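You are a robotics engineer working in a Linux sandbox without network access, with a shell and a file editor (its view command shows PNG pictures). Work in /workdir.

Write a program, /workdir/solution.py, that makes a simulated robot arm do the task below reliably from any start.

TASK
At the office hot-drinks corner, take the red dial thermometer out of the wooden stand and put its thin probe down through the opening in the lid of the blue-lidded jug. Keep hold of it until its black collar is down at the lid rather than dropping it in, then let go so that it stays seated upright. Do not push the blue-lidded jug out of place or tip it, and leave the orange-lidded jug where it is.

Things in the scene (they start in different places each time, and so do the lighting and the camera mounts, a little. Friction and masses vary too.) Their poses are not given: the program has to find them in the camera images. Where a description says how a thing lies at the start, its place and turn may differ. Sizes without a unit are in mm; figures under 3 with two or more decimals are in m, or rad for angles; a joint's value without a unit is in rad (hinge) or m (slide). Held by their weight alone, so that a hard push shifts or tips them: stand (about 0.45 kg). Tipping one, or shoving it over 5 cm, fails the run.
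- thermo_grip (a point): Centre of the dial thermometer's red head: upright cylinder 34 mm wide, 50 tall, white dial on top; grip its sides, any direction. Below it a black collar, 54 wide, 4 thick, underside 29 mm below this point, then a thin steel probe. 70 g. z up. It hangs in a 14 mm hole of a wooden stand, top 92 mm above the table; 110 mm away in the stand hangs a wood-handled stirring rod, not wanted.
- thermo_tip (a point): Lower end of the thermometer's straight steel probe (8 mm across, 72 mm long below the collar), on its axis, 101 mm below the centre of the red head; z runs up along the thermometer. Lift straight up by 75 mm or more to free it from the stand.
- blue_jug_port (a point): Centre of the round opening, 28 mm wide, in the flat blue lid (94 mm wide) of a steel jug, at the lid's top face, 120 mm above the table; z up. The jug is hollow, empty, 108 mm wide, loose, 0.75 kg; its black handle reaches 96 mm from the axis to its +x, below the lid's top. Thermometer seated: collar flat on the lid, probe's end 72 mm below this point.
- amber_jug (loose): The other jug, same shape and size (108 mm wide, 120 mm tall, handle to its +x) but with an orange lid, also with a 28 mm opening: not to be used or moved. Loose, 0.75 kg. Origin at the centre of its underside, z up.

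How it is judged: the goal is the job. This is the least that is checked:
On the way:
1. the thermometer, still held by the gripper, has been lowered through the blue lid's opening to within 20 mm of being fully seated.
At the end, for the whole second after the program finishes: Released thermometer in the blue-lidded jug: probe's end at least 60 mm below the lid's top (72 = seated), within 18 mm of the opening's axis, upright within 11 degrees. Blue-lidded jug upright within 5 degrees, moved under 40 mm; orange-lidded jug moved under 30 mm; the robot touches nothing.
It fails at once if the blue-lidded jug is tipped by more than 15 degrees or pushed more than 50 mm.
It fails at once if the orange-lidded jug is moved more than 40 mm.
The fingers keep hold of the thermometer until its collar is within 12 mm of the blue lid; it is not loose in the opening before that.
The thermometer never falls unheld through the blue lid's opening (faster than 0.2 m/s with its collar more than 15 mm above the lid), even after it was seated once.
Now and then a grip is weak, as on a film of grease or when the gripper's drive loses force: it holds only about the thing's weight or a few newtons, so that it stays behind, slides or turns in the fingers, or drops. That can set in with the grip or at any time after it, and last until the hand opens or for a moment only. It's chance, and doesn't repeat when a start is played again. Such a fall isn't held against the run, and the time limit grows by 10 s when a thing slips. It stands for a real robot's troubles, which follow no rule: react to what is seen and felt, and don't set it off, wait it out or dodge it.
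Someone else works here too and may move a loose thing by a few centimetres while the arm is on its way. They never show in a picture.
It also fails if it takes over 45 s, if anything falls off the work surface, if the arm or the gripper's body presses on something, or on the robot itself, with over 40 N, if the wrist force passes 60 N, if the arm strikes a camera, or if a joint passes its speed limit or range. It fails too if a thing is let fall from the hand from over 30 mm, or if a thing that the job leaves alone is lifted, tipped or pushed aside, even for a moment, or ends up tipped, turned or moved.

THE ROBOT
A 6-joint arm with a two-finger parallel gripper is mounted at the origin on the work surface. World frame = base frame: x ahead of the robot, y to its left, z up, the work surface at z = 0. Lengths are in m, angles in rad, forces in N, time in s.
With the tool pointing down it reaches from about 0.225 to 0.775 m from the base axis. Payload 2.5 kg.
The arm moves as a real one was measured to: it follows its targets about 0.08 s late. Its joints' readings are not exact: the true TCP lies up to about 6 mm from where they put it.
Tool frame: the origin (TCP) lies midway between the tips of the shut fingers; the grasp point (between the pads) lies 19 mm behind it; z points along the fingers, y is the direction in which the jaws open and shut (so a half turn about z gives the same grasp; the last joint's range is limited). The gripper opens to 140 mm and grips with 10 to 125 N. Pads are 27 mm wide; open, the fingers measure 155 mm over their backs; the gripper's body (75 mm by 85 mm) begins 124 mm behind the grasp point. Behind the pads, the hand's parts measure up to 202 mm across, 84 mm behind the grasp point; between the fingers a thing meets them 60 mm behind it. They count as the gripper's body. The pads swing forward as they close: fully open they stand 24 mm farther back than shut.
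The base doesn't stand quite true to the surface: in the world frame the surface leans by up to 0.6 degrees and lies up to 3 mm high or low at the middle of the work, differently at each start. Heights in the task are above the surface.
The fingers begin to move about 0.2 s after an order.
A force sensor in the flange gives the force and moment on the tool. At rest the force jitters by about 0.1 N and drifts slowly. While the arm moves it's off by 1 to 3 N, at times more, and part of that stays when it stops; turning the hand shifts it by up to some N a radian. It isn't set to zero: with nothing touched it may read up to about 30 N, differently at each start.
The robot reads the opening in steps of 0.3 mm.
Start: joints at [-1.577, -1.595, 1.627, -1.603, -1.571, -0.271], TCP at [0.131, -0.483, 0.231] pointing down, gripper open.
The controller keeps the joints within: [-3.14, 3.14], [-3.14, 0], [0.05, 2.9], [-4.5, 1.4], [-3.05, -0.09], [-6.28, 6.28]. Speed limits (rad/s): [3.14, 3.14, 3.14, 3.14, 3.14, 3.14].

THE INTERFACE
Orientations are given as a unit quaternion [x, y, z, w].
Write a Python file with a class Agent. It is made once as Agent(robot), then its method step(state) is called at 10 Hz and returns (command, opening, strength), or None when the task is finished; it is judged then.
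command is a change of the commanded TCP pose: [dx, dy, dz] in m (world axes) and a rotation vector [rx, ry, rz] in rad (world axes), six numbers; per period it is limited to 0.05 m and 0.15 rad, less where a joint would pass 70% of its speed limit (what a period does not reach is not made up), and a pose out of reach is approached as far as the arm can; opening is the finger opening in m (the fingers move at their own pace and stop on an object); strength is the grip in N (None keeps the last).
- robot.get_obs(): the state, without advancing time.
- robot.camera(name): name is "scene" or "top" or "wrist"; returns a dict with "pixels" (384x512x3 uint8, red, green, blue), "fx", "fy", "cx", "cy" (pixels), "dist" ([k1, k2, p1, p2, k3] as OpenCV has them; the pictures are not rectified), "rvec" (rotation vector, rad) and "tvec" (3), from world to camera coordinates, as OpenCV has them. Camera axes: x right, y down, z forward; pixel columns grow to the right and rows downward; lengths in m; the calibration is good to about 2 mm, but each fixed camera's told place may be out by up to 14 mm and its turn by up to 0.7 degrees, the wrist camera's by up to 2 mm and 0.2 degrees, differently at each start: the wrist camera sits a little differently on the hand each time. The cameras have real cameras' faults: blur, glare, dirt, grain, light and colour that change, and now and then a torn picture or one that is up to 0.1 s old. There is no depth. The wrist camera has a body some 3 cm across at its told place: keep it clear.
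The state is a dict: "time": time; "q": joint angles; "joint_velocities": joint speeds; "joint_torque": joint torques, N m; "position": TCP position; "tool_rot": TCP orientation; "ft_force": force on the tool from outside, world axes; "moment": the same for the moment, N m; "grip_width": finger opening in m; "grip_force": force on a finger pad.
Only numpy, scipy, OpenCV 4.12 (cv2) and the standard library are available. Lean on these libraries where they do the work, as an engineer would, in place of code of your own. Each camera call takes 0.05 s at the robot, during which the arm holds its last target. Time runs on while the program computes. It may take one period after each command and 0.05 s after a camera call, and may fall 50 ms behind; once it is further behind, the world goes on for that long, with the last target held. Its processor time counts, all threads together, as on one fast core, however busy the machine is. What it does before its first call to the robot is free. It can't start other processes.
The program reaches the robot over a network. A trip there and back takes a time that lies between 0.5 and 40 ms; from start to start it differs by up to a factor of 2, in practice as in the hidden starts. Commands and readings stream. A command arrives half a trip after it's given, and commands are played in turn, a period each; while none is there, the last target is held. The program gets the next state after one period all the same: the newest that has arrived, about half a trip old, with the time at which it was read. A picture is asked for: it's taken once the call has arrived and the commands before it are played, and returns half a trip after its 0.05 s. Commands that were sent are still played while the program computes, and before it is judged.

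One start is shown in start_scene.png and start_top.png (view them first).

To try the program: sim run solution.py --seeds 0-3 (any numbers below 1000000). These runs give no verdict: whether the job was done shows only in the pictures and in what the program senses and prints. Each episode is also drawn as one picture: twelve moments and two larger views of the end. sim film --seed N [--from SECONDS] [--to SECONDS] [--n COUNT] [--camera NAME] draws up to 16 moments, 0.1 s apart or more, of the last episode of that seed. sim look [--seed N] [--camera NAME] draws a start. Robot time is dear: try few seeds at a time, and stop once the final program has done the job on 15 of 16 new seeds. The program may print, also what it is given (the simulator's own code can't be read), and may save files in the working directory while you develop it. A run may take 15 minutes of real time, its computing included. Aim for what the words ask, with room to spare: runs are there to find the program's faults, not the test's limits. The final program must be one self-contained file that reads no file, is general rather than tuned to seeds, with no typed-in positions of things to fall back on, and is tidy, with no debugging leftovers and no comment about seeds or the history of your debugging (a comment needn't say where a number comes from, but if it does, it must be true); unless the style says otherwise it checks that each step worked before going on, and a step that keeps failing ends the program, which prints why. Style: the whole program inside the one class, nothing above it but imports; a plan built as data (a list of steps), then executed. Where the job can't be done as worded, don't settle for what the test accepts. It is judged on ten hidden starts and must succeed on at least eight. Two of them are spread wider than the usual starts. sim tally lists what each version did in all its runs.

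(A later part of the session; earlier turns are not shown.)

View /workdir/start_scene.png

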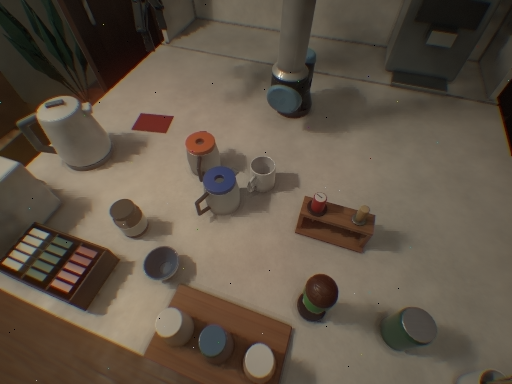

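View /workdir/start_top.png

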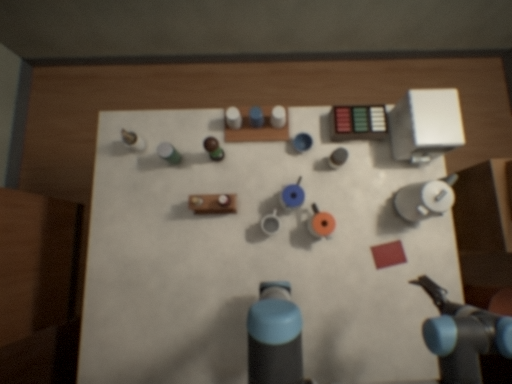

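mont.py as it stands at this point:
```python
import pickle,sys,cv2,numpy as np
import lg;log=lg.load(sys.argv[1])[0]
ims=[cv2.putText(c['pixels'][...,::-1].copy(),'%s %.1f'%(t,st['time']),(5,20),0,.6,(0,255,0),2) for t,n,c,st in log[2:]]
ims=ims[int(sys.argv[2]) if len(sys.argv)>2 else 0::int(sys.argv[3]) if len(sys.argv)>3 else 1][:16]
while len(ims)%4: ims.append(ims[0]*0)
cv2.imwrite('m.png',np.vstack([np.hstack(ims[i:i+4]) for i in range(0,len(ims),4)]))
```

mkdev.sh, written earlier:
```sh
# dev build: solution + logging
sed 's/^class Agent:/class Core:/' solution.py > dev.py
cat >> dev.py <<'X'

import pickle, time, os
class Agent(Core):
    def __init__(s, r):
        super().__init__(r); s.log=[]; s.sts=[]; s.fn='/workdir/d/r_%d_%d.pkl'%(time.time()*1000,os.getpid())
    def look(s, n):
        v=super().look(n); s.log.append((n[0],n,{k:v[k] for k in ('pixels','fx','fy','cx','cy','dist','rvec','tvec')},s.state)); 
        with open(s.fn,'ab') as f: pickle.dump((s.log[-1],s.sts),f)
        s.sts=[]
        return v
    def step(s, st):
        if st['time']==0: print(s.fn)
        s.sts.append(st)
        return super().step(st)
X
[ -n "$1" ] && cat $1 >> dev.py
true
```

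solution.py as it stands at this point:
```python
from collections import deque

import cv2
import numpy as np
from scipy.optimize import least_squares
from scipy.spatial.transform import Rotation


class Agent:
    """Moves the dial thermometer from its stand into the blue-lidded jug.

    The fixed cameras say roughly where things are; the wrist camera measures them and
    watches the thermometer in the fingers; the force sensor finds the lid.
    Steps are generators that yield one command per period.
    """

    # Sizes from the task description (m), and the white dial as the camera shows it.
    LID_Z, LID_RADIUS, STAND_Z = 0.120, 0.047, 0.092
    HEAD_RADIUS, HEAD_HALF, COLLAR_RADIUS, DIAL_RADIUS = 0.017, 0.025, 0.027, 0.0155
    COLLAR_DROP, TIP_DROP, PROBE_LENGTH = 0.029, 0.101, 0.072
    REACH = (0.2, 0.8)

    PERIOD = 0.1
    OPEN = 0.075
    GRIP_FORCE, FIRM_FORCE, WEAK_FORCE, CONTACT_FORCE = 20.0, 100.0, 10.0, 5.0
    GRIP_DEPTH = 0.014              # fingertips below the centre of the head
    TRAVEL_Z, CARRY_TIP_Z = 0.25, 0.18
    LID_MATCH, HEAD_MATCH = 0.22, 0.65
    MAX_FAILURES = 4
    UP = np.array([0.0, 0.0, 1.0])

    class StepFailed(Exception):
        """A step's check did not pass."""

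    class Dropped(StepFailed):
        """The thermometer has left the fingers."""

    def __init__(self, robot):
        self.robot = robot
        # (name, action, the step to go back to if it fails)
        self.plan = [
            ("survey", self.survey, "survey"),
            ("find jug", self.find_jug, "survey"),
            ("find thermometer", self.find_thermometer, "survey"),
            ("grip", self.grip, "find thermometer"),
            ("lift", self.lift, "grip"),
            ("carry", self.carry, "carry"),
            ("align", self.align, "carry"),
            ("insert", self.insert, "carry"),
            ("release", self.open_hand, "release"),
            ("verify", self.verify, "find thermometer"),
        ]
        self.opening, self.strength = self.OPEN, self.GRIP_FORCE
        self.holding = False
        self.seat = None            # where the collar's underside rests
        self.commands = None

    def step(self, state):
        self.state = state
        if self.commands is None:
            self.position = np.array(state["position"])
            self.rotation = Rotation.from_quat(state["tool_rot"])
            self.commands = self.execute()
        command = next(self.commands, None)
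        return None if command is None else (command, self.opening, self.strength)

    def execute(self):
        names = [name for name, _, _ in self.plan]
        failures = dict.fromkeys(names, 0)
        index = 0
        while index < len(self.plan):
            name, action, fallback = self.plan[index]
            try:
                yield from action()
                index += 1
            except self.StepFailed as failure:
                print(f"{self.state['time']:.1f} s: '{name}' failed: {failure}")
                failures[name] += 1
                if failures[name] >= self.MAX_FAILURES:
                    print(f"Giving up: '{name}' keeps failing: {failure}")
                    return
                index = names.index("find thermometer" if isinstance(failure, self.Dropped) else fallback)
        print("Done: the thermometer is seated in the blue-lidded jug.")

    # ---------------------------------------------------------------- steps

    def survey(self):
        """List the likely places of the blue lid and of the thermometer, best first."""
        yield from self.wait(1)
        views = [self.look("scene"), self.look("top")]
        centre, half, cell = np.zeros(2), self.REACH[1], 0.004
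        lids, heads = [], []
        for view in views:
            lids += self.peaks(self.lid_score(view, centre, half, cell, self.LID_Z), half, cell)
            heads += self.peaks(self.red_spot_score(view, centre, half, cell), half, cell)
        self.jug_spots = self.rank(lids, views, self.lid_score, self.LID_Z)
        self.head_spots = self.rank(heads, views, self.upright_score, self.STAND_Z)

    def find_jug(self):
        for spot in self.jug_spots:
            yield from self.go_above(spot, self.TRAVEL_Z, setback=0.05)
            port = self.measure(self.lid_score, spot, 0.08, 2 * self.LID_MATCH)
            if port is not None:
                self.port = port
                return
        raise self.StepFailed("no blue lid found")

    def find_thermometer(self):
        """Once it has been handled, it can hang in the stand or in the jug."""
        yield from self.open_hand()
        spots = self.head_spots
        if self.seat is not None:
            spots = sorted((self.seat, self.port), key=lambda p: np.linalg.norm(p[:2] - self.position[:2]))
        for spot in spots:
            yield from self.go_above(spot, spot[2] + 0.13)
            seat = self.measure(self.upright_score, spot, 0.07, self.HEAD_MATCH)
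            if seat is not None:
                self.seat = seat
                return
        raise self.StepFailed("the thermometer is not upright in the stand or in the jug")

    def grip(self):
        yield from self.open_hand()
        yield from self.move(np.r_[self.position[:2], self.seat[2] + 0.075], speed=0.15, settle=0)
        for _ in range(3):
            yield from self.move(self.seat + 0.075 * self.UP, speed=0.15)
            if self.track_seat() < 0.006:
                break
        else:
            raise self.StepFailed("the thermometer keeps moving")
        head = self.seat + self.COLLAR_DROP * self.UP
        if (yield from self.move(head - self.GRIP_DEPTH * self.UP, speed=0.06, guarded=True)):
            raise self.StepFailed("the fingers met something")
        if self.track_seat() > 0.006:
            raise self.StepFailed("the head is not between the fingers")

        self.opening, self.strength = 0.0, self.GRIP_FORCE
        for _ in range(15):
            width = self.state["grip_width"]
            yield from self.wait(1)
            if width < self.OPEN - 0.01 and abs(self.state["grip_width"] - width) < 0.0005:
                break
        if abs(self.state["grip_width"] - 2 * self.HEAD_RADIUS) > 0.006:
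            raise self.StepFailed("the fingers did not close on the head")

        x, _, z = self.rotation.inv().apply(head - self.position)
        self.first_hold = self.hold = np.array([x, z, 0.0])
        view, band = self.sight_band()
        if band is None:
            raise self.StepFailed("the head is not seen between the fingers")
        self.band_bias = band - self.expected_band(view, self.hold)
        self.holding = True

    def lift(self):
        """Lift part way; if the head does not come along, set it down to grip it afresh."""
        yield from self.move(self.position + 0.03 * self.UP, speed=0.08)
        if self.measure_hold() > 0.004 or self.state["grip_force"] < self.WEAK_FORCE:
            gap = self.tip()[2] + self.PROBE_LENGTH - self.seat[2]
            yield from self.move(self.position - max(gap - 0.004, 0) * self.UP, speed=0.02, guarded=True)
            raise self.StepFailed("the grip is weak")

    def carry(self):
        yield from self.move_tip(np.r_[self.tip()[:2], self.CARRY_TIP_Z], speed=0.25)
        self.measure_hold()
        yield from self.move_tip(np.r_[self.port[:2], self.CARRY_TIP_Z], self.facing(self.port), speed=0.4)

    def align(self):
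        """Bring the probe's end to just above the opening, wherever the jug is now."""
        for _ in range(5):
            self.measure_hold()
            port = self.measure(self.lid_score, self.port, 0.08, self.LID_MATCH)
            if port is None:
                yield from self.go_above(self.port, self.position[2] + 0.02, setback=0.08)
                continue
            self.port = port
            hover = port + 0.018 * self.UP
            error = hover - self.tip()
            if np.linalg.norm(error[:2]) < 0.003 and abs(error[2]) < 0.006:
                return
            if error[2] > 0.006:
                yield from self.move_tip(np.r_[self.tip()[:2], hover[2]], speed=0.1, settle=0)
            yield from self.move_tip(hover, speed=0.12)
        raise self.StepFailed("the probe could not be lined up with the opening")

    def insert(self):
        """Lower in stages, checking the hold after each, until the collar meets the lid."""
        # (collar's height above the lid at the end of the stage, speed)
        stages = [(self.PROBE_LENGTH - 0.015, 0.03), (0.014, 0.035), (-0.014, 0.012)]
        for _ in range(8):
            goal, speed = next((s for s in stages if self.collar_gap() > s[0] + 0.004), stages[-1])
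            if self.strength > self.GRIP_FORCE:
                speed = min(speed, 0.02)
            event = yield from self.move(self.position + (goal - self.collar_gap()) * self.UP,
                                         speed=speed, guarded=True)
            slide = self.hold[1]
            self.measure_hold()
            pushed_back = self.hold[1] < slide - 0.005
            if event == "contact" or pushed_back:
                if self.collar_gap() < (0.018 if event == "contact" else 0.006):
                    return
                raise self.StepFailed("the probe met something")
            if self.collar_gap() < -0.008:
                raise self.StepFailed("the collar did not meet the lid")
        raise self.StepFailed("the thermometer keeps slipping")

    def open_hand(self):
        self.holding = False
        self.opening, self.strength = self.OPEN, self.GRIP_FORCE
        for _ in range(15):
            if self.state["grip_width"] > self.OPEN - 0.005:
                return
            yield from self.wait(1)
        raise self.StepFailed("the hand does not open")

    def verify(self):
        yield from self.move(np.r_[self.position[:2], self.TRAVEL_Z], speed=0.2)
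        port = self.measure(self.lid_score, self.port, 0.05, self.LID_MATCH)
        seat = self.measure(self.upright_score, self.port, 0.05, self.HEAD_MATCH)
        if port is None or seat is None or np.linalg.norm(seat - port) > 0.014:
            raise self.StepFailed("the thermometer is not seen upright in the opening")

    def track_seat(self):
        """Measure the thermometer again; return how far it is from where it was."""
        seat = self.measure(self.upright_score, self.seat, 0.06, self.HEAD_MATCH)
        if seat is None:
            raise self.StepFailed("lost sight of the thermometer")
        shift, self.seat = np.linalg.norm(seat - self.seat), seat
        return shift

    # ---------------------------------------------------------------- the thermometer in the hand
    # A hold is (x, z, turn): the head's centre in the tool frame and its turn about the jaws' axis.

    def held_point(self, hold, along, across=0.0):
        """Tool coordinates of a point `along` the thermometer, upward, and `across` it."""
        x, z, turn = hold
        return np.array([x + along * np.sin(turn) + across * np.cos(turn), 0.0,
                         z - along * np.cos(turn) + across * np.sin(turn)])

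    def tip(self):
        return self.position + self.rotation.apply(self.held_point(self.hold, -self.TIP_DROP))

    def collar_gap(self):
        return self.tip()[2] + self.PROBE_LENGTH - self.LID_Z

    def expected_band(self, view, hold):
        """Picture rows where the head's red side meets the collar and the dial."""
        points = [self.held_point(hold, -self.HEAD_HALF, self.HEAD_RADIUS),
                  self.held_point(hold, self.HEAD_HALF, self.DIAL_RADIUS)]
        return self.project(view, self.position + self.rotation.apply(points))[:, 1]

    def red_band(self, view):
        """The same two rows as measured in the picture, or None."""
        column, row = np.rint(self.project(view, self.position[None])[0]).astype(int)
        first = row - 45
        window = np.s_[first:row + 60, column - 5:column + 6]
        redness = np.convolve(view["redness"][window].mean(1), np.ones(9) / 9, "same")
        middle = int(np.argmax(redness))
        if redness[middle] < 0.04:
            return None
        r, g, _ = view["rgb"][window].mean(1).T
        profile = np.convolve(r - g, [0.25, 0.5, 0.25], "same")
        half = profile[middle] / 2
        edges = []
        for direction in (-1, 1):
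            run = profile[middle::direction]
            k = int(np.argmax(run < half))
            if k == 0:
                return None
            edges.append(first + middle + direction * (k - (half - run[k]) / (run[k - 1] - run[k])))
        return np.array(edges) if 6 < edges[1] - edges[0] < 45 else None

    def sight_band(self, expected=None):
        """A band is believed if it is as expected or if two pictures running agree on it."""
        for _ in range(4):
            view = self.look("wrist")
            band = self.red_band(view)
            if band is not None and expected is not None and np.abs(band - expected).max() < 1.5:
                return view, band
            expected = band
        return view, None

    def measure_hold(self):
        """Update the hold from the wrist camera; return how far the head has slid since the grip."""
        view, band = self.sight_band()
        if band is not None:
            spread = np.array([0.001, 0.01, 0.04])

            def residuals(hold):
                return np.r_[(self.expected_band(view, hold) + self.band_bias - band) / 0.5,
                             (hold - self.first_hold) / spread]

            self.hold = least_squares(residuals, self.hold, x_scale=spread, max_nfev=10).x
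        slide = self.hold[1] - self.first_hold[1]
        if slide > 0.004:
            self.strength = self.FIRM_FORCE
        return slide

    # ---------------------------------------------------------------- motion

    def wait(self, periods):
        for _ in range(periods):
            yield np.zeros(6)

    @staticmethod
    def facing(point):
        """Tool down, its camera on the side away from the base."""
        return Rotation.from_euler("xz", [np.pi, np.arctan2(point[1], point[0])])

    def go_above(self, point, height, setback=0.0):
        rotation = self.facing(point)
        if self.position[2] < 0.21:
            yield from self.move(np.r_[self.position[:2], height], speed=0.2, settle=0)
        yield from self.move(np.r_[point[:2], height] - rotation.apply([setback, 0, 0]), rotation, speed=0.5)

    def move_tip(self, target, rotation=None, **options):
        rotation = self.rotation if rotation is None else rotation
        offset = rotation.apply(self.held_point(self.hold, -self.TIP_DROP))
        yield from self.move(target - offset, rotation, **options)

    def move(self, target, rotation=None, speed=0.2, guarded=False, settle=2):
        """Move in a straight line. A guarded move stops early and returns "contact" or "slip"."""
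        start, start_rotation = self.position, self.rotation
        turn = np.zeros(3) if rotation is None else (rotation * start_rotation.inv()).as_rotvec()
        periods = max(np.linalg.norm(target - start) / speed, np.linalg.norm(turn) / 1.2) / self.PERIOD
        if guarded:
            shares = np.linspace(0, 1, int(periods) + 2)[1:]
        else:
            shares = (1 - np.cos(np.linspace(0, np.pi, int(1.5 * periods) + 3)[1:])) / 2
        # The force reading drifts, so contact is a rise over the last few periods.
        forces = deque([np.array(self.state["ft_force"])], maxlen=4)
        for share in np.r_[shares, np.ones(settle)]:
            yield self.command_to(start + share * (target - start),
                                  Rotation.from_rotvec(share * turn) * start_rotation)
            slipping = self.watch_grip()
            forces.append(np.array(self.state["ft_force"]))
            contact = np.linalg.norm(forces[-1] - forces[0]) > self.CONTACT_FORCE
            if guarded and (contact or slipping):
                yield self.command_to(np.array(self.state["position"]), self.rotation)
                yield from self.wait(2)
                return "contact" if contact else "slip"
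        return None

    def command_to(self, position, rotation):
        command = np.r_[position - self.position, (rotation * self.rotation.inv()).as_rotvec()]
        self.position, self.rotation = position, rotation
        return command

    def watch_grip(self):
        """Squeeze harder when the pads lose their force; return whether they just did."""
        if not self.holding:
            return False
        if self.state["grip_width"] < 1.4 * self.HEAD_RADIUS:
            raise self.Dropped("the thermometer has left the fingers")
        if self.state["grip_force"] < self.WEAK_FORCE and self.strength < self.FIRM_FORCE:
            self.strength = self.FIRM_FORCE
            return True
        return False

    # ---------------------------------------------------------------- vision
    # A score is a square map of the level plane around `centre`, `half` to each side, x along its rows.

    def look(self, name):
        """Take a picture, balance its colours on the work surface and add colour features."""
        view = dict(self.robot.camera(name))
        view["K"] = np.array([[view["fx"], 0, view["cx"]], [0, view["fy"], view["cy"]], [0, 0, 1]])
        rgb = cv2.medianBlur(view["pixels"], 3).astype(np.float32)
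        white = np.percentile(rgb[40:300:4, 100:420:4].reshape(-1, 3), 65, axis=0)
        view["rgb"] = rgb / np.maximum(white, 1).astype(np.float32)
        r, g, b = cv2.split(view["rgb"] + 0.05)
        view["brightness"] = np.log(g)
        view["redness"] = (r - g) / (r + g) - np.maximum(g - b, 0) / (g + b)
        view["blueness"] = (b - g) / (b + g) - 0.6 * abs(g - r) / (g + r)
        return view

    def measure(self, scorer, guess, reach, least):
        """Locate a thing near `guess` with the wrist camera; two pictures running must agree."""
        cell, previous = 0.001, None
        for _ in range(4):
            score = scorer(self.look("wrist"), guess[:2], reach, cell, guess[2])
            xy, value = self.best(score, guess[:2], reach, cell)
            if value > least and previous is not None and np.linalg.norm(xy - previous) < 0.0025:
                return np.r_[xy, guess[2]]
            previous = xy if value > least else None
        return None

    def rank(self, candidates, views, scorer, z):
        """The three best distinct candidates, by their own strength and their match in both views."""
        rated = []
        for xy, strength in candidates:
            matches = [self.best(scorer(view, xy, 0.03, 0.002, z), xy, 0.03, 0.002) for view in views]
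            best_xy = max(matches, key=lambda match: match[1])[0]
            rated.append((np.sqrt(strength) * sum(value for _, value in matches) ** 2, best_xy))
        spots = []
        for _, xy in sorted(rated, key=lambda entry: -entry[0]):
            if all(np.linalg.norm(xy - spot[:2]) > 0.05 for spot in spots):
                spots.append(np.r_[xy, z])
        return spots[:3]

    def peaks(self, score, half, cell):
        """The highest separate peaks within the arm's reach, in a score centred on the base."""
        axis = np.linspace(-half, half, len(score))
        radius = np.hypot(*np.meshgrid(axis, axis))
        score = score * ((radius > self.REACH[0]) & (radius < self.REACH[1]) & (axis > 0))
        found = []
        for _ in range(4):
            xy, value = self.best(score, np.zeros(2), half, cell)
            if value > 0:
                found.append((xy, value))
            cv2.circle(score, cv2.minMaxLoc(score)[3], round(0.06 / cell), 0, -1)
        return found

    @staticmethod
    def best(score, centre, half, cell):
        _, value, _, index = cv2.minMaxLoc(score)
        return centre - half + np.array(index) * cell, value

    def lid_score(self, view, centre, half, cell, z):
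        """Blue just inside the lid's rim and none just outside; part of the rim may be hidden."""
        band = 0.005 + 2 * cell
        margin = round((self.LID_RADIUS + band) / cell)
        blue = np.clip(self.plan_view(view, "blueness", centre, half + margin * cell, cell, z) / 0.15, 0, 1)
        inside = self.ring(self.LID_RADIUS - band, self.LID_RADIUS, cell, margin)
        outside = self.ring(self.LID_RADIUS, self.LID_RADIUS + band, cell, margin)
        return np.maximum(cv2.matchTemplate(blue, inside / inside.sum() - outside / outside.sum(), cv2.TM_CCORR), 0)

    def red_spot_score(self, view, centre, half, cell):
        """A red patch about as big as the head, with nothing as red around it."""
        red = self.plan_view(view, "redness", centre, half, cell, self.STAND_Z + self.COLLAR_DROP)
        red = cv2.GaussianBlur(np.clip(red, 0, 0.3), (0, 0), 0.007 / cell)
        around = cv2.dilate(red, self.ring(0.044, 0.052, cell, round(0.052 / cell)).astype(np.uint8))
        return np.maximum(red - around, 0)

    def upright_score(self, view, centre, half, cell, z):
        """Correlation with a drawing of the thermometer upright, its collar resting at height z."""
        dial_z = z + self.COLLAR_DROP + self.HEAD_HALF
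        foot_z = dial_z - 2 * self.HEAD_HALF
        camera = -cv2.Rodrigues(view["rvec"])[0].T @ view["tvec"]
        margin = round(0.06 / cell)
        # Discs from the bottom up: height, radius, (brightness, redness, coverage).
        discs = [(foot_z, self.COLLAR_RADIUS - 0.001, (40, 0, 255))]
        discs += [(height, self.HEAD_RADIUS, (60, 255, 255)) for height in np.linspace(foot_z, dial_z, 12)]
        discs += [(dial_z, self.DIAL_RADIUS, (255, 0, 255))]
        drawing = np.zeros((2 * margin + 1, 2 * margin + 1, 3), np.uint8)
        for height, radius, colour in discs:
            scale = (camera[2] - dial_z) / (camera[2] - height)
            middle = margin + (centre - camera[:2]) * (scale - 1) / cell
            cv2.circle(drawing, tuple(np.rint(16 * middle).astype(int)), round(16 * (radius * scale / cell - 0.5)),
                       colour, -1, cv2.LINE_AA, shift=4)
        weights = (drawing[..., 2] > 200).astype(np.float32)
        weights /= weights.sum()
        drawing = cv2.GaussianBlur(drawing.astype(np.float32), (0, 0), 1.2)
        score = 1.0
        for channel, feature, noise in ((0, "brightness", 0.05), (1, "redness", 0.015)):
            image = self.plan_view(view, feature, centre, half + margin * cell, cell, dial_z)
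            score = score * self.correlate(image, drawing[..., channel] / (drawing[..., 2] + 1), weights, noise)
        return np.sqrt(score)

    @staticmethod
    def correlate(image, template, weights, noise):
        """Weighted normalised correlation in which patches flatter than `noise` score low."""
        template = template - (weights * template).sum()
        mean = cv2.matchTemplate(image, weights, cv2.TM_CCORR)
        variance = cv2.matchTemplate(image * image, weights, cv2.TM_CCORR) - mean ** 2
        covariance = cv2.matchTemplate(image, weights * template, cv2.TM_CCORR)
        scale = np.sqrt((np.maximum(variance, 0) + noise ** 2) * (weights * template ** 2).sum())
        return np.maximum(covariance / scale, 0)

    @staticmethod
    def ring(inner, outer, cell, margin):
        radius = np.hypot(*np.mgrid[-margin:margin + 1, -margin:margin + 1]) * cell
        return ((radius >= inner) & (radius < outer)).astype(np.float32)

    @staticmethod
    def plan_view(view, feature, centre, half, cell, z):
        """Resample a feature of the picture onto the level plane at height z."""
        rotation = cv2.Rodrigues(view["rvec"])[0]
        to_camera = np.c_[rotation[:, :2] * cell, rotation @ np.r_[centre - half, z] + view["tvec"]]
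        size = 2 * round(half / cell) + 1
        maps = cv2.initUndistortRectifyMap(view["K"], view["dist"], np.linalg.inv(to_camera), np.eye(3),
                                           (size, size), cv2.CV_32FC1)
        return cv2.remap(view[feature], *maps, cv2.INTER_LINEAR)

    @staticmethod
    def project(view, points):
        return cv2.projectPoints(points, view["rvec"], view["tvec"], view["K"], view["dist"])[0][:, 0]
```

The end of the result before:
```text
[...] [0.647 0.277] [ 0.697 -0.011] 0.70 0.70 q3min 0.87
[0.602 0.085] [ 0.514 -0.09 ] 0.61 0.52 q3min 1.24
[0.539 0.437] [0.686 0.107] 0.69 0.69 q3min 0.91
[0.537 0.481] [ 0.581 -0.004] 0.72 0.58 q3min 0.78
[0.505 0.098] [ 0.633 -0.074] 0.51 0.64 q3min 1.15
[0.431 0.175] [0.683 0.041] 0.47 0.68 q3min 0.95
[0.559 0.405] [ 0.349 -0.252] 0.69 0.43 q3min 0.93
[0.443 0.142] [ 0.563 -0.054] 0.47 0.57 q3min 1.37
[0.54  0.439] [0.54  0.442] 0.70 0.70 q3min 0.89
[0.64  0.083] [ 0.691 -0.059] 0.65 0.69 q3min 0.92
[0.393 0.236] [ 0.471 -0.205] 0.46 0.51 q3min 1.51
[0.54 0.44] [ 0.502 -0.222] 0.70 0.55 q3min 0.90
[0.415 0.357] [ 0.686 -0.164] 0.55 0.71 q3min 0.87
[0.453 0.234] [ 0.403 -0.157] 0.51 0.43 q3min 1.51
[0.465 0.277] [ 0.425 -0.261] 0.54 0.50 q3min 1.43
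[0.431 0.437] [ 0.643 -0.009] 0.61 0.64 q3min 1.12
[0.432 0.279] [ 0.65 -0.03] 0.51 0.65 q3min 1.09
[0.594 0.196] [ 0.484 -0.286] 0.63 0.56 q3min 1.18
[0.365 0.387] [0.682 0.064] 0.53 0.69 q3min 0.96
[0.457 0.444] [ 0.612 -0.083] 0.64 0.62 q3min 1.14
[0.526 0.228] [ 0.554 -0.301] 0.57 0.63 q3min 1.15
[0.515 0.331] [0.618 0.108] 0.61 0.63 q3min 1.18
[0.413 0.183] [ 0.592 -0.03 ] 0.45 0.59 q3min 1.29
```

```bash
cd /workdir; python3 - <<'E'
s=open('solution.py').read()
def rep(a,b):
    global s
    assert s.count(a)==1,a
    s=s.replace(a,b)
rep("20.0, 100.0, 10.0, 5.0","20.0, 60.0, 10.0, 5.0")
rep("    MAX_FAILURES = 4\n","")
a=s.index("        # (name, action");b=s.index("        self.opening, self.strength = self.OPEN")
s=s[:a]+'''        # (name, action, the step to go back to if it fails, failures that end the program)
        self.plan = [
            ("survey", self.survey, "survey", 3),
            ("find jug", self.find_jug, "survey", 3),
            ("find thermometer", self.find_thermometer, "survey", 2),
            ("grip", self.grip, "find thermometer", 4),
            ("lift", self.lift, "grip", 4),
            ("carry", self.carry, "carry", 3),
            ("align", self.align, "carry", 3),
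            ("insert", self.insert, "carry", 3),
            ("release", self.open_hand, "release", 2),
            ("verify", self.verify, "find thermometer", 2),
        ]
'''+s[b:]
rep("names = [name for name, _, _ in self.plan]","names = [step[0] for step in self.plan]")
rep("name, action, fallback = self.plan[index]","name, action, fallback, limit = self.plan[index]")
rep(">= self.MAX_FAILURES",">= limit")
rep('''self.STAND_Z)

    def find_jug''','''self.STAND_Z)
        if not self.jug_spots or not self.head_spots:
            raise self.StepFailed("the fixed cameras do not show the blue lid and the thermometer")

    def find_jug''')
rep('''            self.position = np.array(state["position"])
            self.rotation = Rotation.from_quat(state["tool_rot"])
''','''            self.adopt_measured_pose()
''')
rep('''    def wait(self, periods):''','''    def adopt_measured_pose(self):
        self.position = np.array(self.state["position"])
        self.rotation = Rotation.from_quat(self.state["tool_rot"])

    def wait(self, periods):''')
rep('''                return "contact" if contact else "slip"
        return None
''','''                return "contact" if contact else "slip"
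        if settle and not guarded and np.linalg.norm(self.state["position"] - self.position) > 0.002:
            # The controller may have cut commands short: carry on from where the arm comes to rest.
            yield from self.wait(3)
            self.adopt_measured_pose()
        return None
''')
rep('''        yield from self.move_tip(np.r_[self.port[:2], self.CARRY_TIP_Z], self.facing(self.port), speed=0.4)
''','''        yield from self.move_tip(np.r_[self.port[:2], self.CARRY_TIP_Z], self.uprighting(), speed=0.4)
''')
rep('''        """Bring the probe's end to just above the opening, wherever the jug is now."""''','''        """Bring the probe upright to just above the opening, wherever the jug is now."""''')
rep('''            if np.linalg.norm(error[:2]) < 0.003 and abs(error[2]) < 0.006:
''','''            lean = (self.uprighting() * self.rotation.inv()).as_rotvec()[:2]
            if np.linalg.norm(error[:2]) < 0.003 and abs(error[2]) < 0.006 and np.linalg.norm(lean) < 0.04:
''')
rep("self.move_tip(hover, speed=0.12)","self.move_tip(hover, self.uprighting(), speed=0.12)")
rep("(-0.014, 0.012)]","(-0.016, 0.012)]")
rep("if self.collar_gap() < -0.008:","if self.collar_gap() < -0.012:")
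rep('''    def collar_gap(self):''','''    def uprighting(self):
        """The tool's orientation at the jug that has the thermometer upright."""
        return self.facing(self.port) * Rotation.from_euler("y", self.hold[2])

    def collar_gap(self):''')
a=s.index("    def sight_band");b=s.index("    def measure_hold")
s=s[:a]+'''    def sight_band(self):
        """The last picture and its red band, or None unless two pictures running agree."""
        previous = None
        for _ in range(4):
            view = self.look("wrist")
            band = self.red_band(view)
            if band is not None and previous is not None and np.abs(band - previous).max() < 1.5:
                return view, (band + previous) / 2
            previous = band
        return view, None

'''+s[b:]
rep("""            slide = self.hold[1]
            self.measure_hold()
            pushed_back = self.hold[1] < slide - 0.005
""","""            before = self.hold[1]
            self.measure_hold()
            # A weak grip gives way instead of passing on a force.
            pushed_back = self.hold[1] < before - 0.005
""")
open('solution.py','w').write(s)
E
cat trace.py > inj.py; cat >> inj.py <<'E'

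MODE=open('/workdir/mode').read().strip()
class Agent(Agent):
    once=True
    def carry(s):
        if s.once and MODE.startswith('jug'):
            s.once=False; a=float(MODE[3:]); s.port=s.port+s.facing(s.port).apply([.045*np.cos(a),.045*np.sin(a),0])
        yield from super().carry()
    def grip(s):
        yield from super().grip()
        if MODE.startswith('tilt'):
            s.holding=False; s.opening=.05; yield from s.wait(6)
            c=s.position+.019*s.UP; Q=Rotation.from_rotvec(s.rotation.apply([0,float(MODE[4:]),0]))
            yield from s.move(c+Q.apply(s.position-c),Q*s.rotation,speed=.03)
            s.opening=0; yield from s.wait(6); s.holding=True
    def insert(s):
        if s.once and MODE=='miss':
            s.once=False; yield from s.move(s.position+[.0,.025,0])
        if s.once and MODE=='drop':
            s.once=False; yield from s.move(s.position-.04*s.UP,speed=.05)
            s.opening=.05; yield from s.wait(3); s.opening=0
        yield from super().insert()
E
sh mkdev.sh inj.py; i=30; for m in jug0 jug3.14 jug1.2 tilt0.17 tilt-0.17 miss drop; do echo $m > mode; echo "== $m"; sim run dev.py --seeds $i | tail -n +2 | grep -v -e pkl -e printed -e '1 run'; i=$((i+1)); done
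```

```text
== jug0
  peaks (forces smoothed over 0.04 s; joint_speed as a share of its limit): {'wrist_N': 14.19, 'joint_speed': 0.35}
    1.8 lid_score [ -4. -13.] 2 0.82
    3.6 upright_score [-4. -3.] 2 0.91
    4.8 upright_score [-1. -1.] 2 0.90
    6.2 upright_score [0. 0.] 2 0.89
    7.9 hold 20.0 19.6 [ 0.   0.3 -0.6]
    9.2 hold 20.0 19.6 [ 0.   0.1 -0.5]
    11.3 hold 20.0 19.6 [ 0.  -0.1 -0.8]
    11.3 lid_score [-40.  15.] 2 0.38
        !! jug moved [-40.  15.   0.]
    12.7 hold 20.0 19.6 [ 0.  -0.2 -0.8]
    12.7 lid_score [-2.  1.] 2 0.56
    14.3 hold 20.0 19.6 [ 0.1  0.1 -1. ]
    16.0 hold 20.0 19.6 [ 0.  -0.4 -0.4]
    17.6 hold 20.0 19.8 [ 0.  -0.  -0.5]
        ins True gap 1.3 mm, 12.7-17.6 s
    19.4 lid_score [0. 0.] 2 0.81
    19.4 upright_score [ 2. -1.] 2 0.93
    Done: the thermometer is seated in the blue-lidded jug.
seed 30 drawn, picture: /workdir/pics/film_45_30.png
== jug3.14
  peaks (forces smoothed over 0.04 s; joint_speed as a share of its limit): {'wrist_N': 11.6, 'joint_speed': 0.33}
    1.8 lid_score [4. 1.] 2 0.80
    3.5 upright_score [11.  2.] 2 0.93
    4.8 upright_score [0. 1.] 2 0.86
    6.2 upright_score [-1. -1.] 2 0.82
    7.9 hold 20.0 19.9 [0.  0.6 0.2]
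    9.2 hold 20.0 19.9 [-0.   0.6  0.4]
    11.1 hold 20.0 19.9 [-0.  -0.3  0.2]
    11.1 lid_score [ 41. -19.] 2 0.73
        !! jug moved [ 41. -19.   0.]
    12.5 hold 20.0 19.9 [-0.   0.1  0.2]
    12.5 lid_score [ 0. -1.] 2 0.45
    14.0 hold 20.0 19.9 [-0.   0.2  0.3]
    15.7 hold 20.0 19.9 [-0.   0.1  0.3]
    17.6 hold 20.0 20.1 [-0.1 -1.4  1.6]
        ins True gap -0.6 mm, 12.5-17.6 s
    19.3 lid_score [-1.  0.] 2 0.65
    19.3 upright_score [ 1. -1.] 2 0.88
    Done: the thermometer is seated in the blue-lidded jug.
seed 31 drawn, picture: /workdir/pics/film_46_31.png
== jug1.2
  peaks (forces smoothed over 0.04 s; joint_speed as a share of its limit): {'wrist_N': 18.33, 'joint_speed': 0.37}
    2.4 lid_score [16. -0.] 2 0.83
    3.9 upright_score [15. -1.] 2 0.92
    5.3 upright_score [ 0. -1.] 2 0.91
    6.7 upright_score [-1.  0.] 2 0.90
    8.5 hold 20.0 19.6 [ 0.   0.2 -0.3]
    9.8 hold 20.0 19.6 [ 0.   0.2 -0.3]
    11.8 hold 20.0 19.6 [ 0.   0.9 -0.1]
    11.8 lid_score [-13.  42.] 2 0.50
        !! jug moved [-13.  42.   0.]
    13.2 hold 20.0 19.6 [ 0.   0.5 -0.2]
    13.2 lid_score [0. 1.] 2 0.56
    14.9 hold 20.0 19.6 [ 0.   0.6 -0.2]
    16.5 hold 20.0 19.6 [-0.   0.6  0.4]
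    18.4 hold 20.0 19.8 [0.  0.4 0.1]
        ins True gap -0.2 mm, 13.2-18.4 s
    20.1 lid_score [0. 0.] 2 0.81
    20.1 upright_score [ 1. -1.] 2 0.92
    Done: the thermometer is seated in the blue-lidded jug.
seed 32 drawn, picture: /workdir/pics/film_47_32.png
== tilt0.17
  peaks (forces smoothed over 0.04 s; joint_speed as a share of its limit): {'wrist_N': 14.49, 'joint_speed': 0.31}
    2.0 lid_score [14. -3.] 2 0.85
    4.2 upright_score [7. 4.] 2 0.93
    5.4 upright_score [0. 0.] 2 0.92
    6.8 upright_score [0. 0.] 2 0.90
    10.3 hold 20.0 19.7 [-0.3 -1.9  8.2]
    10.8 s: 'carry' failed: the thermometer has left the fingers
    12.5 upright_score [0. 0.] 2 0.92
    13.8 upright_score [0. 0.] 2 0.92
    15.1 upright_score [-1. -1.] 2 0.90
    18.7 hold 20.0 19.7 [-0.3 -1.6  8. ]
    19.9 hold 20.0 19.7 [-0.3 -2.   7.5]
    22.6 hold 20.0 19.7 [-0.3 -2.7  7.7]
    22.6 lid_score [ 1. -2.] 2 0.50
    23.8 hold 20.0 19.7 [-0.3 -2.7  7.8]
    23.8 lid_score [-1.  0.] 2 0.52
    25.5 hold 20.0 19.7 [-0.3 -2.5  8. ]
    27.1 hold 20.0 19.7 [-0.3 -2.7  8. ]
    28.6 hold 20.0 19.9 [-0.3 -2.2  8.3]
        ins True gap 4.0 mm, 23.8-28.6 s
    30.3 lid_score [0. 1.] 2 0.82
    30.3 upright_score [0. 0.] 2 0.93
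    Done: the thermometer is seated in the blue-lidded jug.
seed 33 drawn, picture: /workdir/pics/film_48_33.png
== tilt-0.17
  peaks (forces smoothed over 0.04 s; joint_speed as a share of its limit): {'wrist_N': 13.87, 'joint_speed': 0.4}
    2.4 lid_score [1. 3.] 2 0.84
    4.0 upright_score [4. 3.] 2 0.94
    5.2 upright_score [0. 0.] 2 0.92
    6.6 upright_score [-1.  0.] 2 0.93
    10.2 hold 20.0 19.6 [ 0.8  0.  -8.2]
    11.4 hold 20.0 19.6 [ 0.8 -0.  -8.3]
    13.3 hold 20.0 19.6 [ 0.9  0.5 -9.1]
    13.3 lid_score [2. 0.] 2 0.63
    14.5 hold 20.0 19.6 [ 0.9  0.4 -9. ]
    14.5 lid_score [0. 0.] 2 0.60
    16.1 hold 20.0 19.6 [ 0.9  0.3 -9. ]
    17.8 hold 20.0 19.6 [ 0.8  0.4 -8.8]
    19.6 hold 20.0 19.9 [ 0.8 -0.  -8.5]
        ins True gap -1.0 mm, 14.5-19.6 s
    21.4 lid_score [-1.  0.] 2 0.83
    21.4 upright_score [1. 0.] 2 0.94
    Done: the thermometer is seated in the blue-lidded jug.
seed 34 drawn, picture: /workdir/pics/film_49_34.png
== miss
  peaks (forces smoothed over 0.04 s; joint_speed as a share of its limit): {'wrist_N': 13.87, 'joint_speed': 0.3}
    1.6 lid_score [5. 8.] 2 0.83
    3.6 upright_score [ 3. 13.] 2 0.91
    4.9 upright_score [1. 0.] 2 0.93
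    6.3 upright_score [-1.  0.] 2 0.92
    8.0 hold 20.0 19.9 [ 0.   0.2 -0.5]
    9.2 hold 20.0 19.9 [ 0.  -0.1 -0.2]
    11.7 hold 20.0 19.9 [ 0.  -0.3 -0.7]
    11.7 lid_score [ 0. -1.] 2 0.56
    12.9 hold 20.0 19.9 [-0.  -1.  -0.5]
    12.9 lid_score [-1.  0.] 2 0.56
    14.7 hold 20.0 20.1 [ 0.  -0.3 -0.4]
    14.7 s: 'insert' failed: the probe met something
    15.6 hold 20.0 19.9 [ 0.1  0.6 -1. ]
    16.1 hold 20.0 19.9 [ 0.  -0.1 -0.6]
    16.1 lid_score [1. 0.] 2 0.57
    17.3 hold 20.0 19.9 [ 0.  -0.7 -0.5]
    17.3 lid_score [0. 0.] 2 0.55
    18.9 hold 20.0 19.9 [ 0.  -0.5 -0.5]
    20.6 hold 20.0 19.9 [-0.  -0.4  0.1]
    22.4 hold 20.0 20.0 [-0.  -0.7  0.1]
        ins True gap -1.4 mm, 17.3-22.4 s
    24.2 lid_score [0. 0.] 2 0.81
    24.2 upright_score [0. 0.] 2 0.92
    Done: the thermometer is seated in the blue-lidded jug.
seed 35 drawn, picture: /workdir/pics/film_50_35.png
== drop
  peaks (forces smoothed over 0.04 s; joint_speed as a share of its limit): {'wrist_N': 20.89, 'joint_speed': 0.41}
    2.5 lid_score [ 8. -9.] 2 0.82
    3.6 upright_score [ 7. -8.] 2 0.94
    5.0 upright_score [ 0. -1.] 2 0.95
    6.5 upright_score [-1.  0.] 2 0.94
    8.3 hold 20.0 19.7 [ 0.  -0.1 -0.1]
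    9.6 hold 20.0 19.7 [ 0.  -0.  -0.3]
    10.7 hold 20.0 19.7 [ 0.   0.3 -0.2]
    10.7 lid_score [ 2. -1.] 2 0.57
    11.9 hold 20.0 19.7 [ 0.   0.3 -0.3]
    11.9 lid_score [-1.  0.] 2 0.56
    14.6 hold 60.0 0.0 [ 1.8 41.1  0.6]
    14.8 s: 'insert' failed: the thermometer has left the fingers
    16.4 upright_score [0. 0.] 2 0.96
    17.7 upright_score [0. 0.] 2 0.96
    19.2 upright_score [-1.  0.] 2 0.96
    21.0 hold 20.0 19.8 [ 0.   0.3 -0.1]
    22.2 hold 20.0 19.8 [ 0.   0.7 -0.1]
    22.7 hold 20.0 19.8 [ 0.   0.7 -0.1]
    22.7 lid_score [1. 0.] 2 0.57
    24.0 hold 20.0 19.8 [ 0.   0.6 -0.2]
    24.0 lid_score [-1.  0.] 2 0.56
    25.9 hold 60.0 61.7 [ 0.2  6.1 -0.3]
    28.2 hold 60.0 61.7 [ 0.2  6.  -0.1]
    30.0 hold 60.0 62.3 [ 0.2  6.1 -0.2]
        ins True gap -0.3 mm, 24.0-30.0 s
    31.8 lid_score [0. 0.] 2 0.80
    31.8 upright_score [ 1. -1.] 2 0.96
    Done: the thermometer is seated in the blue-lidded jug.
seed 36 drawn, picture: /workdir/pics/film_51_36.png
```

```bash
cd /workdir; python3 - <<'E'
s=open('solution.py').read()
def rep(a,b):
    global s
    assert s.count(a)==1,a
    s=s.replace(a,b)
rep('''        if slide > 0.004:
            self.strength = self.FIRM_FORCE
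        return slide
''','''        if slide > 0.004:
            self.tighten("the head has slid in the fingers")
        return slide
''')
a=s.index("    def watch_grip");b=s.index("    # ---------------------------------------------------------------- vision")
s=s[:a]+s[b:]
rep('''    # ---------------------------------------------------------------- motion
''','''    def watch_grip(self):
        """Check the fingers' own readings; return whether the pads have just lost their force."""
        if not self.holding:
            return False
        if self.state["grip_width"] < 1.4 * self.HEAD_RADIUS:
            raise self.Dropped("the thermometer has left the fingers")
        return self.state["grip_force"] < self.WEAK_FORCE and self.tighten("the pads lost their force")

    def tighten(self, reason):
        """Grip harder for the rest of this hold; return False if that was done already."""
        if self.strength == self.FIRM_FORCE:
            return False
        print(f"{self.state['time']:.1f} s: {reason}; gripping harder")
        self.strength = self.FIRM_FORCE
        return True

    # ---------------------------------------------------------------- motion
''')
open('solution.py','w').write(s)
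E
sim run solution.py --seeds 100-107 > f1.txt; grep -v -e drawn -e printed f1.txt | sed 's/peaks (.*limit)//'
```

```text
seed 100: ran (28.41 s, 0.07 s of it while the program computed)
  : {'wrist_N': 1.84, 'joint_speed': 0.36}
    16.7 s: 'align' failed: the probe could not be lined up with the opening
    21.9 s: 'align' failed: the probe could not be lined up with the opening
    27.1 s: 'align' failed: the probe could not be lined up with the opening
    Giving up: 'align' keeps failing: the probe could not be lined up with the opening
seed 101: ran (22.49 s)
  : {'wrist_N': 8.22, 'joint_speed': 0.32}
    Done: the thermometer is seated in the blue-lidded jug.
seed 102: ran (21.2 s)
  : {'wrist_N': 11.75, 'joint_speed': 0.36}
    Done: the thermometer is seated in the blue-lidded jug.
seed 103: ran (20.71 s)
  : {'wrist_N': 12.05, 'joint_speed': 0.36}
    Done: the thermometer is seated in the blue-lidded jug.
seed 104: ran (20.86 s)
  : {'wrist_N': 14.07, 'joint_speed': 0.36}
    Done: the thermometer is seated in the blue-lidded jug.
seed 105: ran (23.26 s)
  : {'wrist_N': 10.64, 'joint_speed': 0.37}
    Done: the thermometer is seated in the blue-lidded jug.
seed 106: ran (22.22 s)
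  : {'wrist_N': 11.09, 'joint_speed': 0.32}
    8.9 s: the head has slid in the fingers; gripping harder
    Done: the thermometer is seated in the blue-lidded jug.
seed 107: ran (21.61 s)
  : {'wrist_N': 22.95, 'joint_speed': 0.35}
    Done: the thermometer is seated in the blue-lidded jug.
8 run
```

```bash
cd /workdir; sh mkdev.sh trace.py; sim run dev.py --seeds 100 | tee o3.txt | head -36; python3 mont.py $(grep -o '/workdir/d/r_.*' o3.txt) 8 3
```

View /workdir/m.png

```text
seed 100: ran (33.22 s)
  peaks (forces smoothed over 0.04 s; joint_speed as a share of its limit): {'wrist_N': 14.7, 'joint_speed': 0.36}
  printed:
    /workdir/d/r_1799214815586_26432.pkl
    2.7 lid_score [ 2. -0.] 2 0.80
    4.6 upright_score [ 0. -5.] 2 0.88
    5.8 upright_score [ 0. -1.] 2 0.86
    7.3 upright_score [-1. -1.] 2 0.84
    8.3 s: the pads lost their force; gripping harder
    9.1 hold 60.0 2.3 [ 1.5 31.7 -2.8]
    9.6 s: 'lift' failed: the grip is weak
    10.8 upright_score [1. 1.] 2 0.85
    12.2 upright_score [-1. -1.] 2 0.84
    14.0 hold 20.0 19.6 [ 0.2  2.2 -2.2]
    15.3 hold 20.0 19.6 [ 0.1  0.5 -1.5]
    17.5 hold 20.0 19.6 [-0.2 -3.8  2. ]
    17.5 lid_score [ 1. -1.] 2 0.55
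    18.7 hold 20.0 19.6 [ 0.  -0.5 -0.5]
    18.7 lid_score [0. 0.] 2 0.51
    19.4 hold 20.0 19.6 [-0.2 -3.   1.4]
    19.4 lid_score [0. 0.] 2 0.53
    20.2 hold 20.0 19.6 [ 0.  -0.3 -0.8]
    20.2 lid_score [0. 0.] 2 0.51
    20.9 hold 20.0 19.6 [-0.2 -3.1  1.3]
    20.9 lid_score [0. 0.] 2 0.53
    21.6 s: 'align' failed: the probe could not be lined up with the opening
    22.2 hold 20.0 19.6 [-0.3 -4.2  2.5]
    22.7 hold 20.0 19.6 [-0.2 -3.6  2.1]
    22.7 lid_score [0. 0.] 2 0.50
    23.9 hold 20.0 19.6 [-0.  -0.8 -0.4]
    23.9 lid_score [0. 0.] 2 0.51
    24.6 hold 20.0 19.6 [-0.2 -3.2  1.5]
    24.6 lid_score [-1.  0.] 2 0.52
    26.3 hold 20.0 19.6 [ 0.1  0.5 -1.4]
    27.9 hold 20.0 19.6 [ 0.2  1.5 -2.1]
    29.9 hold 20.0 19.7 [-0.  -1.4 -0.1]
```

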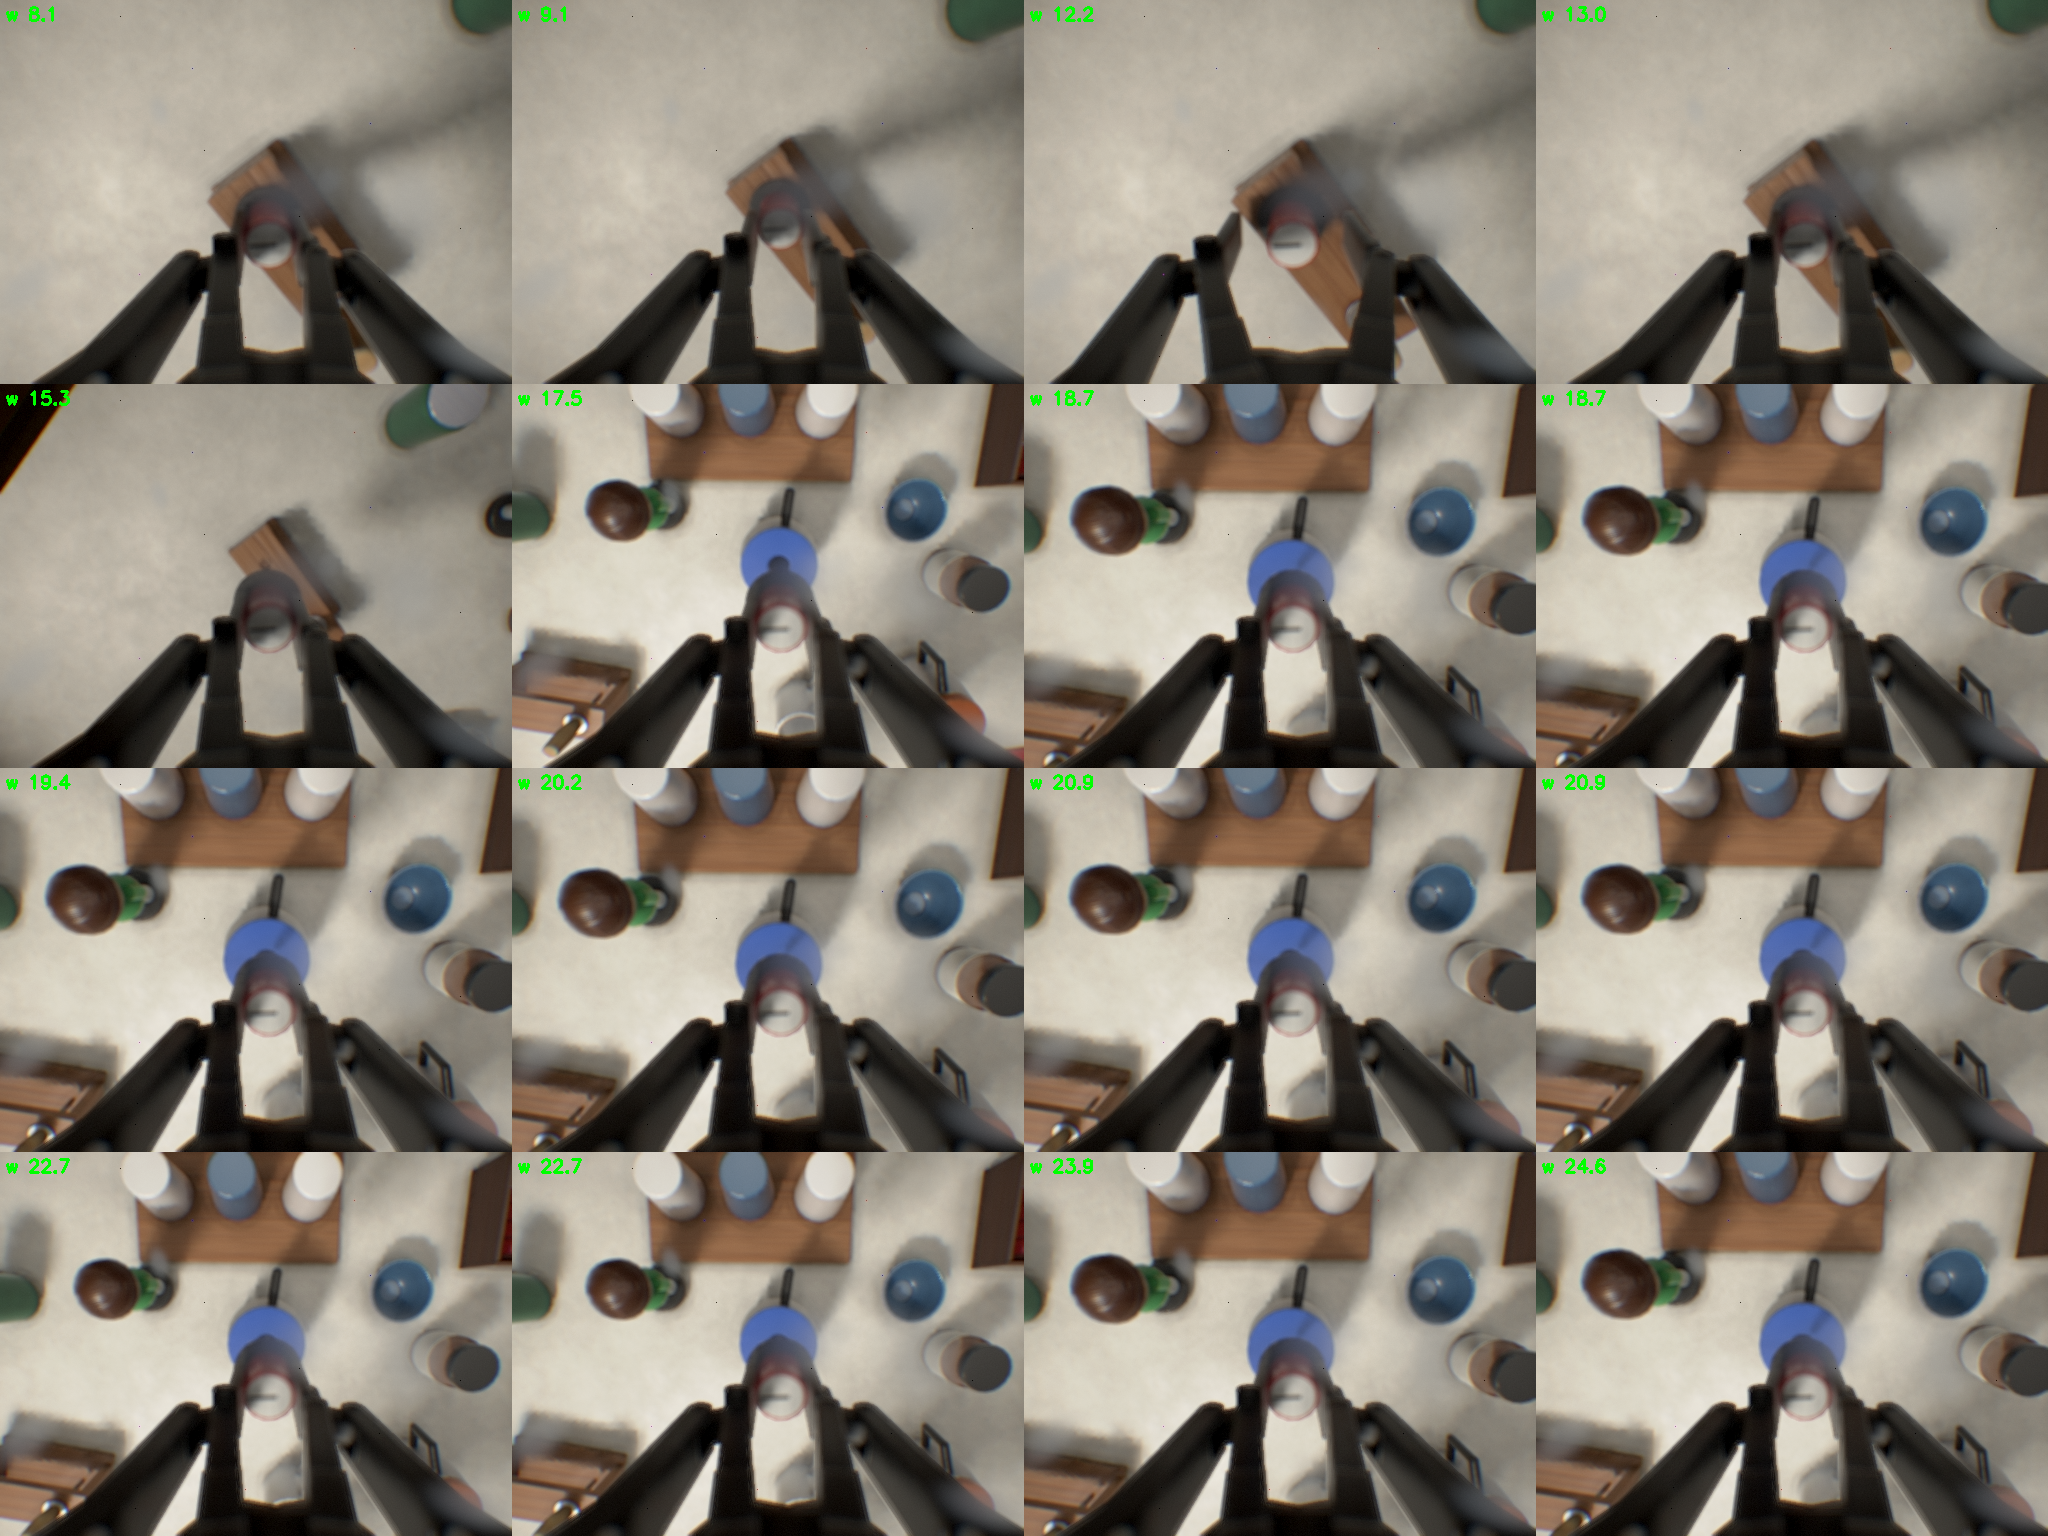

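```bash
cd /workdir; cp solution.py v1.py; python3 - <<'E'
s=open('solution.py').read()
def rep(a,b):
    global s
    assert s.count(a)==1,a
    s=s.replace(a,b)
a=s.index("    def red_band");b=s.index("    def watch_grip")
s=s[:a]+'''    def red_band(self, view):
        """The same two rows as measured and their uncertainties, which grow with blur; or None."""
        column, row = np.rint(self.project(view, self.position[None])[0]).astype(int)
        first = row - 45
        window = np.s_[first:row + 60, column - 7:column + 8]
        redness = np.convolve(view["redness"][window].mean(1), np.ones(9) / 9, "same")
        middle = int(np.argmax(redness))
        if redness[middle] < 0.03:
            return None
        r, g, _ = view["rgb"][window].mean(1).T
        profile = np.convolve(r - g, [0.25, 0.5, 0.25], "same")
        half = profile[middle] / 2
        rows, errors = [], []
        for direction in (-1, 1):
            run = profile[middle::direction]
            k = int(np.argmax(run < half))
            if k == 0:
                return None
            edge_width = 2 * half / (run[k - 1] - run[k])
            rows.append(first + middle + direction * (k - (half - run[k]) / (run[k - 1] - run[k])))
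            errors.append(np.clip((edge_width / 8) ** 2, 0.5, 3.0))
        return np.array([rows, errors]) if 6 < rows[1] - rows[0] < 45 else None

    def sight_band(self):
        """The last picture and its red band, or None unless two pictures running agree."""
        previous = None
        for _ in range(4):
            view = self.look("wrist")
            band = self.red_band(view)
            if band is not None and previous is not None and all(abs(band[0] - previous[0]) < 1 + band[1]):
                return view, (band + previous) / 2
            previous = band
        return view, None

    def measure_hold(self):
        """Update the hold from the wrist camera; return how far the head has slid since the grip."""
        view, band = self.sight_band()
        if band is not None:
            rows, errors = band

            def residuals(hold, spread):
                return np.r_[(self.expected_band(view, hold) + self.band_bias - rows) / errors,
                             (hold - self.first_hold) / spread]

            # A turn is believed only if sliding alone cannot explain the picture.
            for turn_spread in (0.002, 0.1):
                spread = np.array([0.001, 0.02, turn_spread])
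                fit = least_squares(residuals, self.first_hold, x_scale=spread, args=(spread,), max_nfev=12)
                if np.linalg.norm(fit.fun[:2]) < 2.5:
                    break
            self.hold = fit.x
        slide = self.hold[1] - self.first_hold[1]
        if slide > 0.004:
            self.tighten("the head has slid in the fingers")
        return slide

'''+s[b:]
rep("self.band_bias = band - self","self.band_bias = band[0] - self")
rep('''            lean = (self.uprighting() * self.rotation.inv()).as_rotvec()[:2]
            if np.linalg.norm(error[:2]) < 0.003 and abs(error[2]) < 0.006 and np.linalg.norm(lean) < 0.04:
                return
''','''            lean = np.linalg.norm((self.uprighting() * self.rotation.inv()).as_rotvec()[:2])
            if np.linalg.norm(error[:2]) < 0.002 and abs(error[2]) < 0.006 and lean < 0.03:
                return
''')
rep('''self.uprighting(), speed=0.12)
''','''self.uprighting(), speed=0.12)
            if np.linalg.norm(error) < 0.01:
                return
''')
open('solution.py','w').write(s)
E
cat > off2.py <<'E'
import glob,numpy as np,lg,time
from scipy.spatial.transform import Rotation
from solution import Agent
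class Rb:
    def camera(s,n): return s.q.pop(0) if len(s.q)>1 else s.q[0]
r=Rb();a=Agent(r);a.tighten=lambda x:0
for f in sorted(glob.glob('d/r_1799214*')):
    L=lg.load(f)[0];G={}
    for t,n,c,st in L:
        if n=='wrist': G.setdefault(st['time'],(st,[]))[1].append(c)
    out=[];new=True
    for t,(st,cs) in G.items():
        if st['grip_width']>.04: new=True;continue
        a.state=st;a.adopt_measured_pose();r.q=list(cs)
        if new:
            v,b=a.sight_band();a.first_hold=a.hold=np.array([0,-.014,0]);a.band_bias=b[0]-a.expected_band(v,a.hold);new=False;out.append('|e%.1f,%.1f'%tuple(b[1]))
        else:
            a.measure_hold();d=(a.hold-a.first_hold)*(1e3,1e3,57);out.append('%.0f'%d[1]+('/%.0f°'%d[2] if abs(d[2])>.5 else ''))
    print(*out)
E
python3 off2.py
```

```text
|e0.6,0.5 -0 -0 -1 -1 -1 0 -0
|e0.5,0.6 0 -0 1 0 0 1 0
|e0.7,0.5 -0 -0 -1 -1 -1 -0 -1
|e0.6,0.6 -0 -0 -0 -0 -0 -0 -13
|e0.6,0.5 0 -0 10 10 9 9 9
|e0.8,0.5 -1 2 2 2 2 2 1
|e0.6,0.5 -0 -0 0 0 0 1 1
|e0.5,0.5 30 |e0.6,0.5 -1 -2 -3 -1 -2 -2 -1
|e1.0,0.5 -1 -0 -2 -2 -2 -1 -2
|e0.8,0.5 1 2 0 1 1 1 1
|e0.7,0.7 -0 -0 1 1 1 2 1
|e0.7,0.7 -3/8° |e0.7,0.6 -3/8° -3/8° -4/8° -4/8° -3/8° -4/8° -4/9°
|e0.7,0.6 3/-9° 3/-9° 3/-10° 3/-10° 3/-10° 3/-10° 3/-9°
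|e0.5,0.5 -1 -1 -2 -2 -1 -1 -2 -2 -2 0 -1
|e0.7,0.5 -1 -1 -0 -0 47 |e0.8,0.6 0 0 1 1 6 6 6
|e3.0,0.5 31 |e3.0,0.5 -1 -2 -2 -2 -1 -2 -1 -1 -1 -2 -1 -1 -2 -1
```

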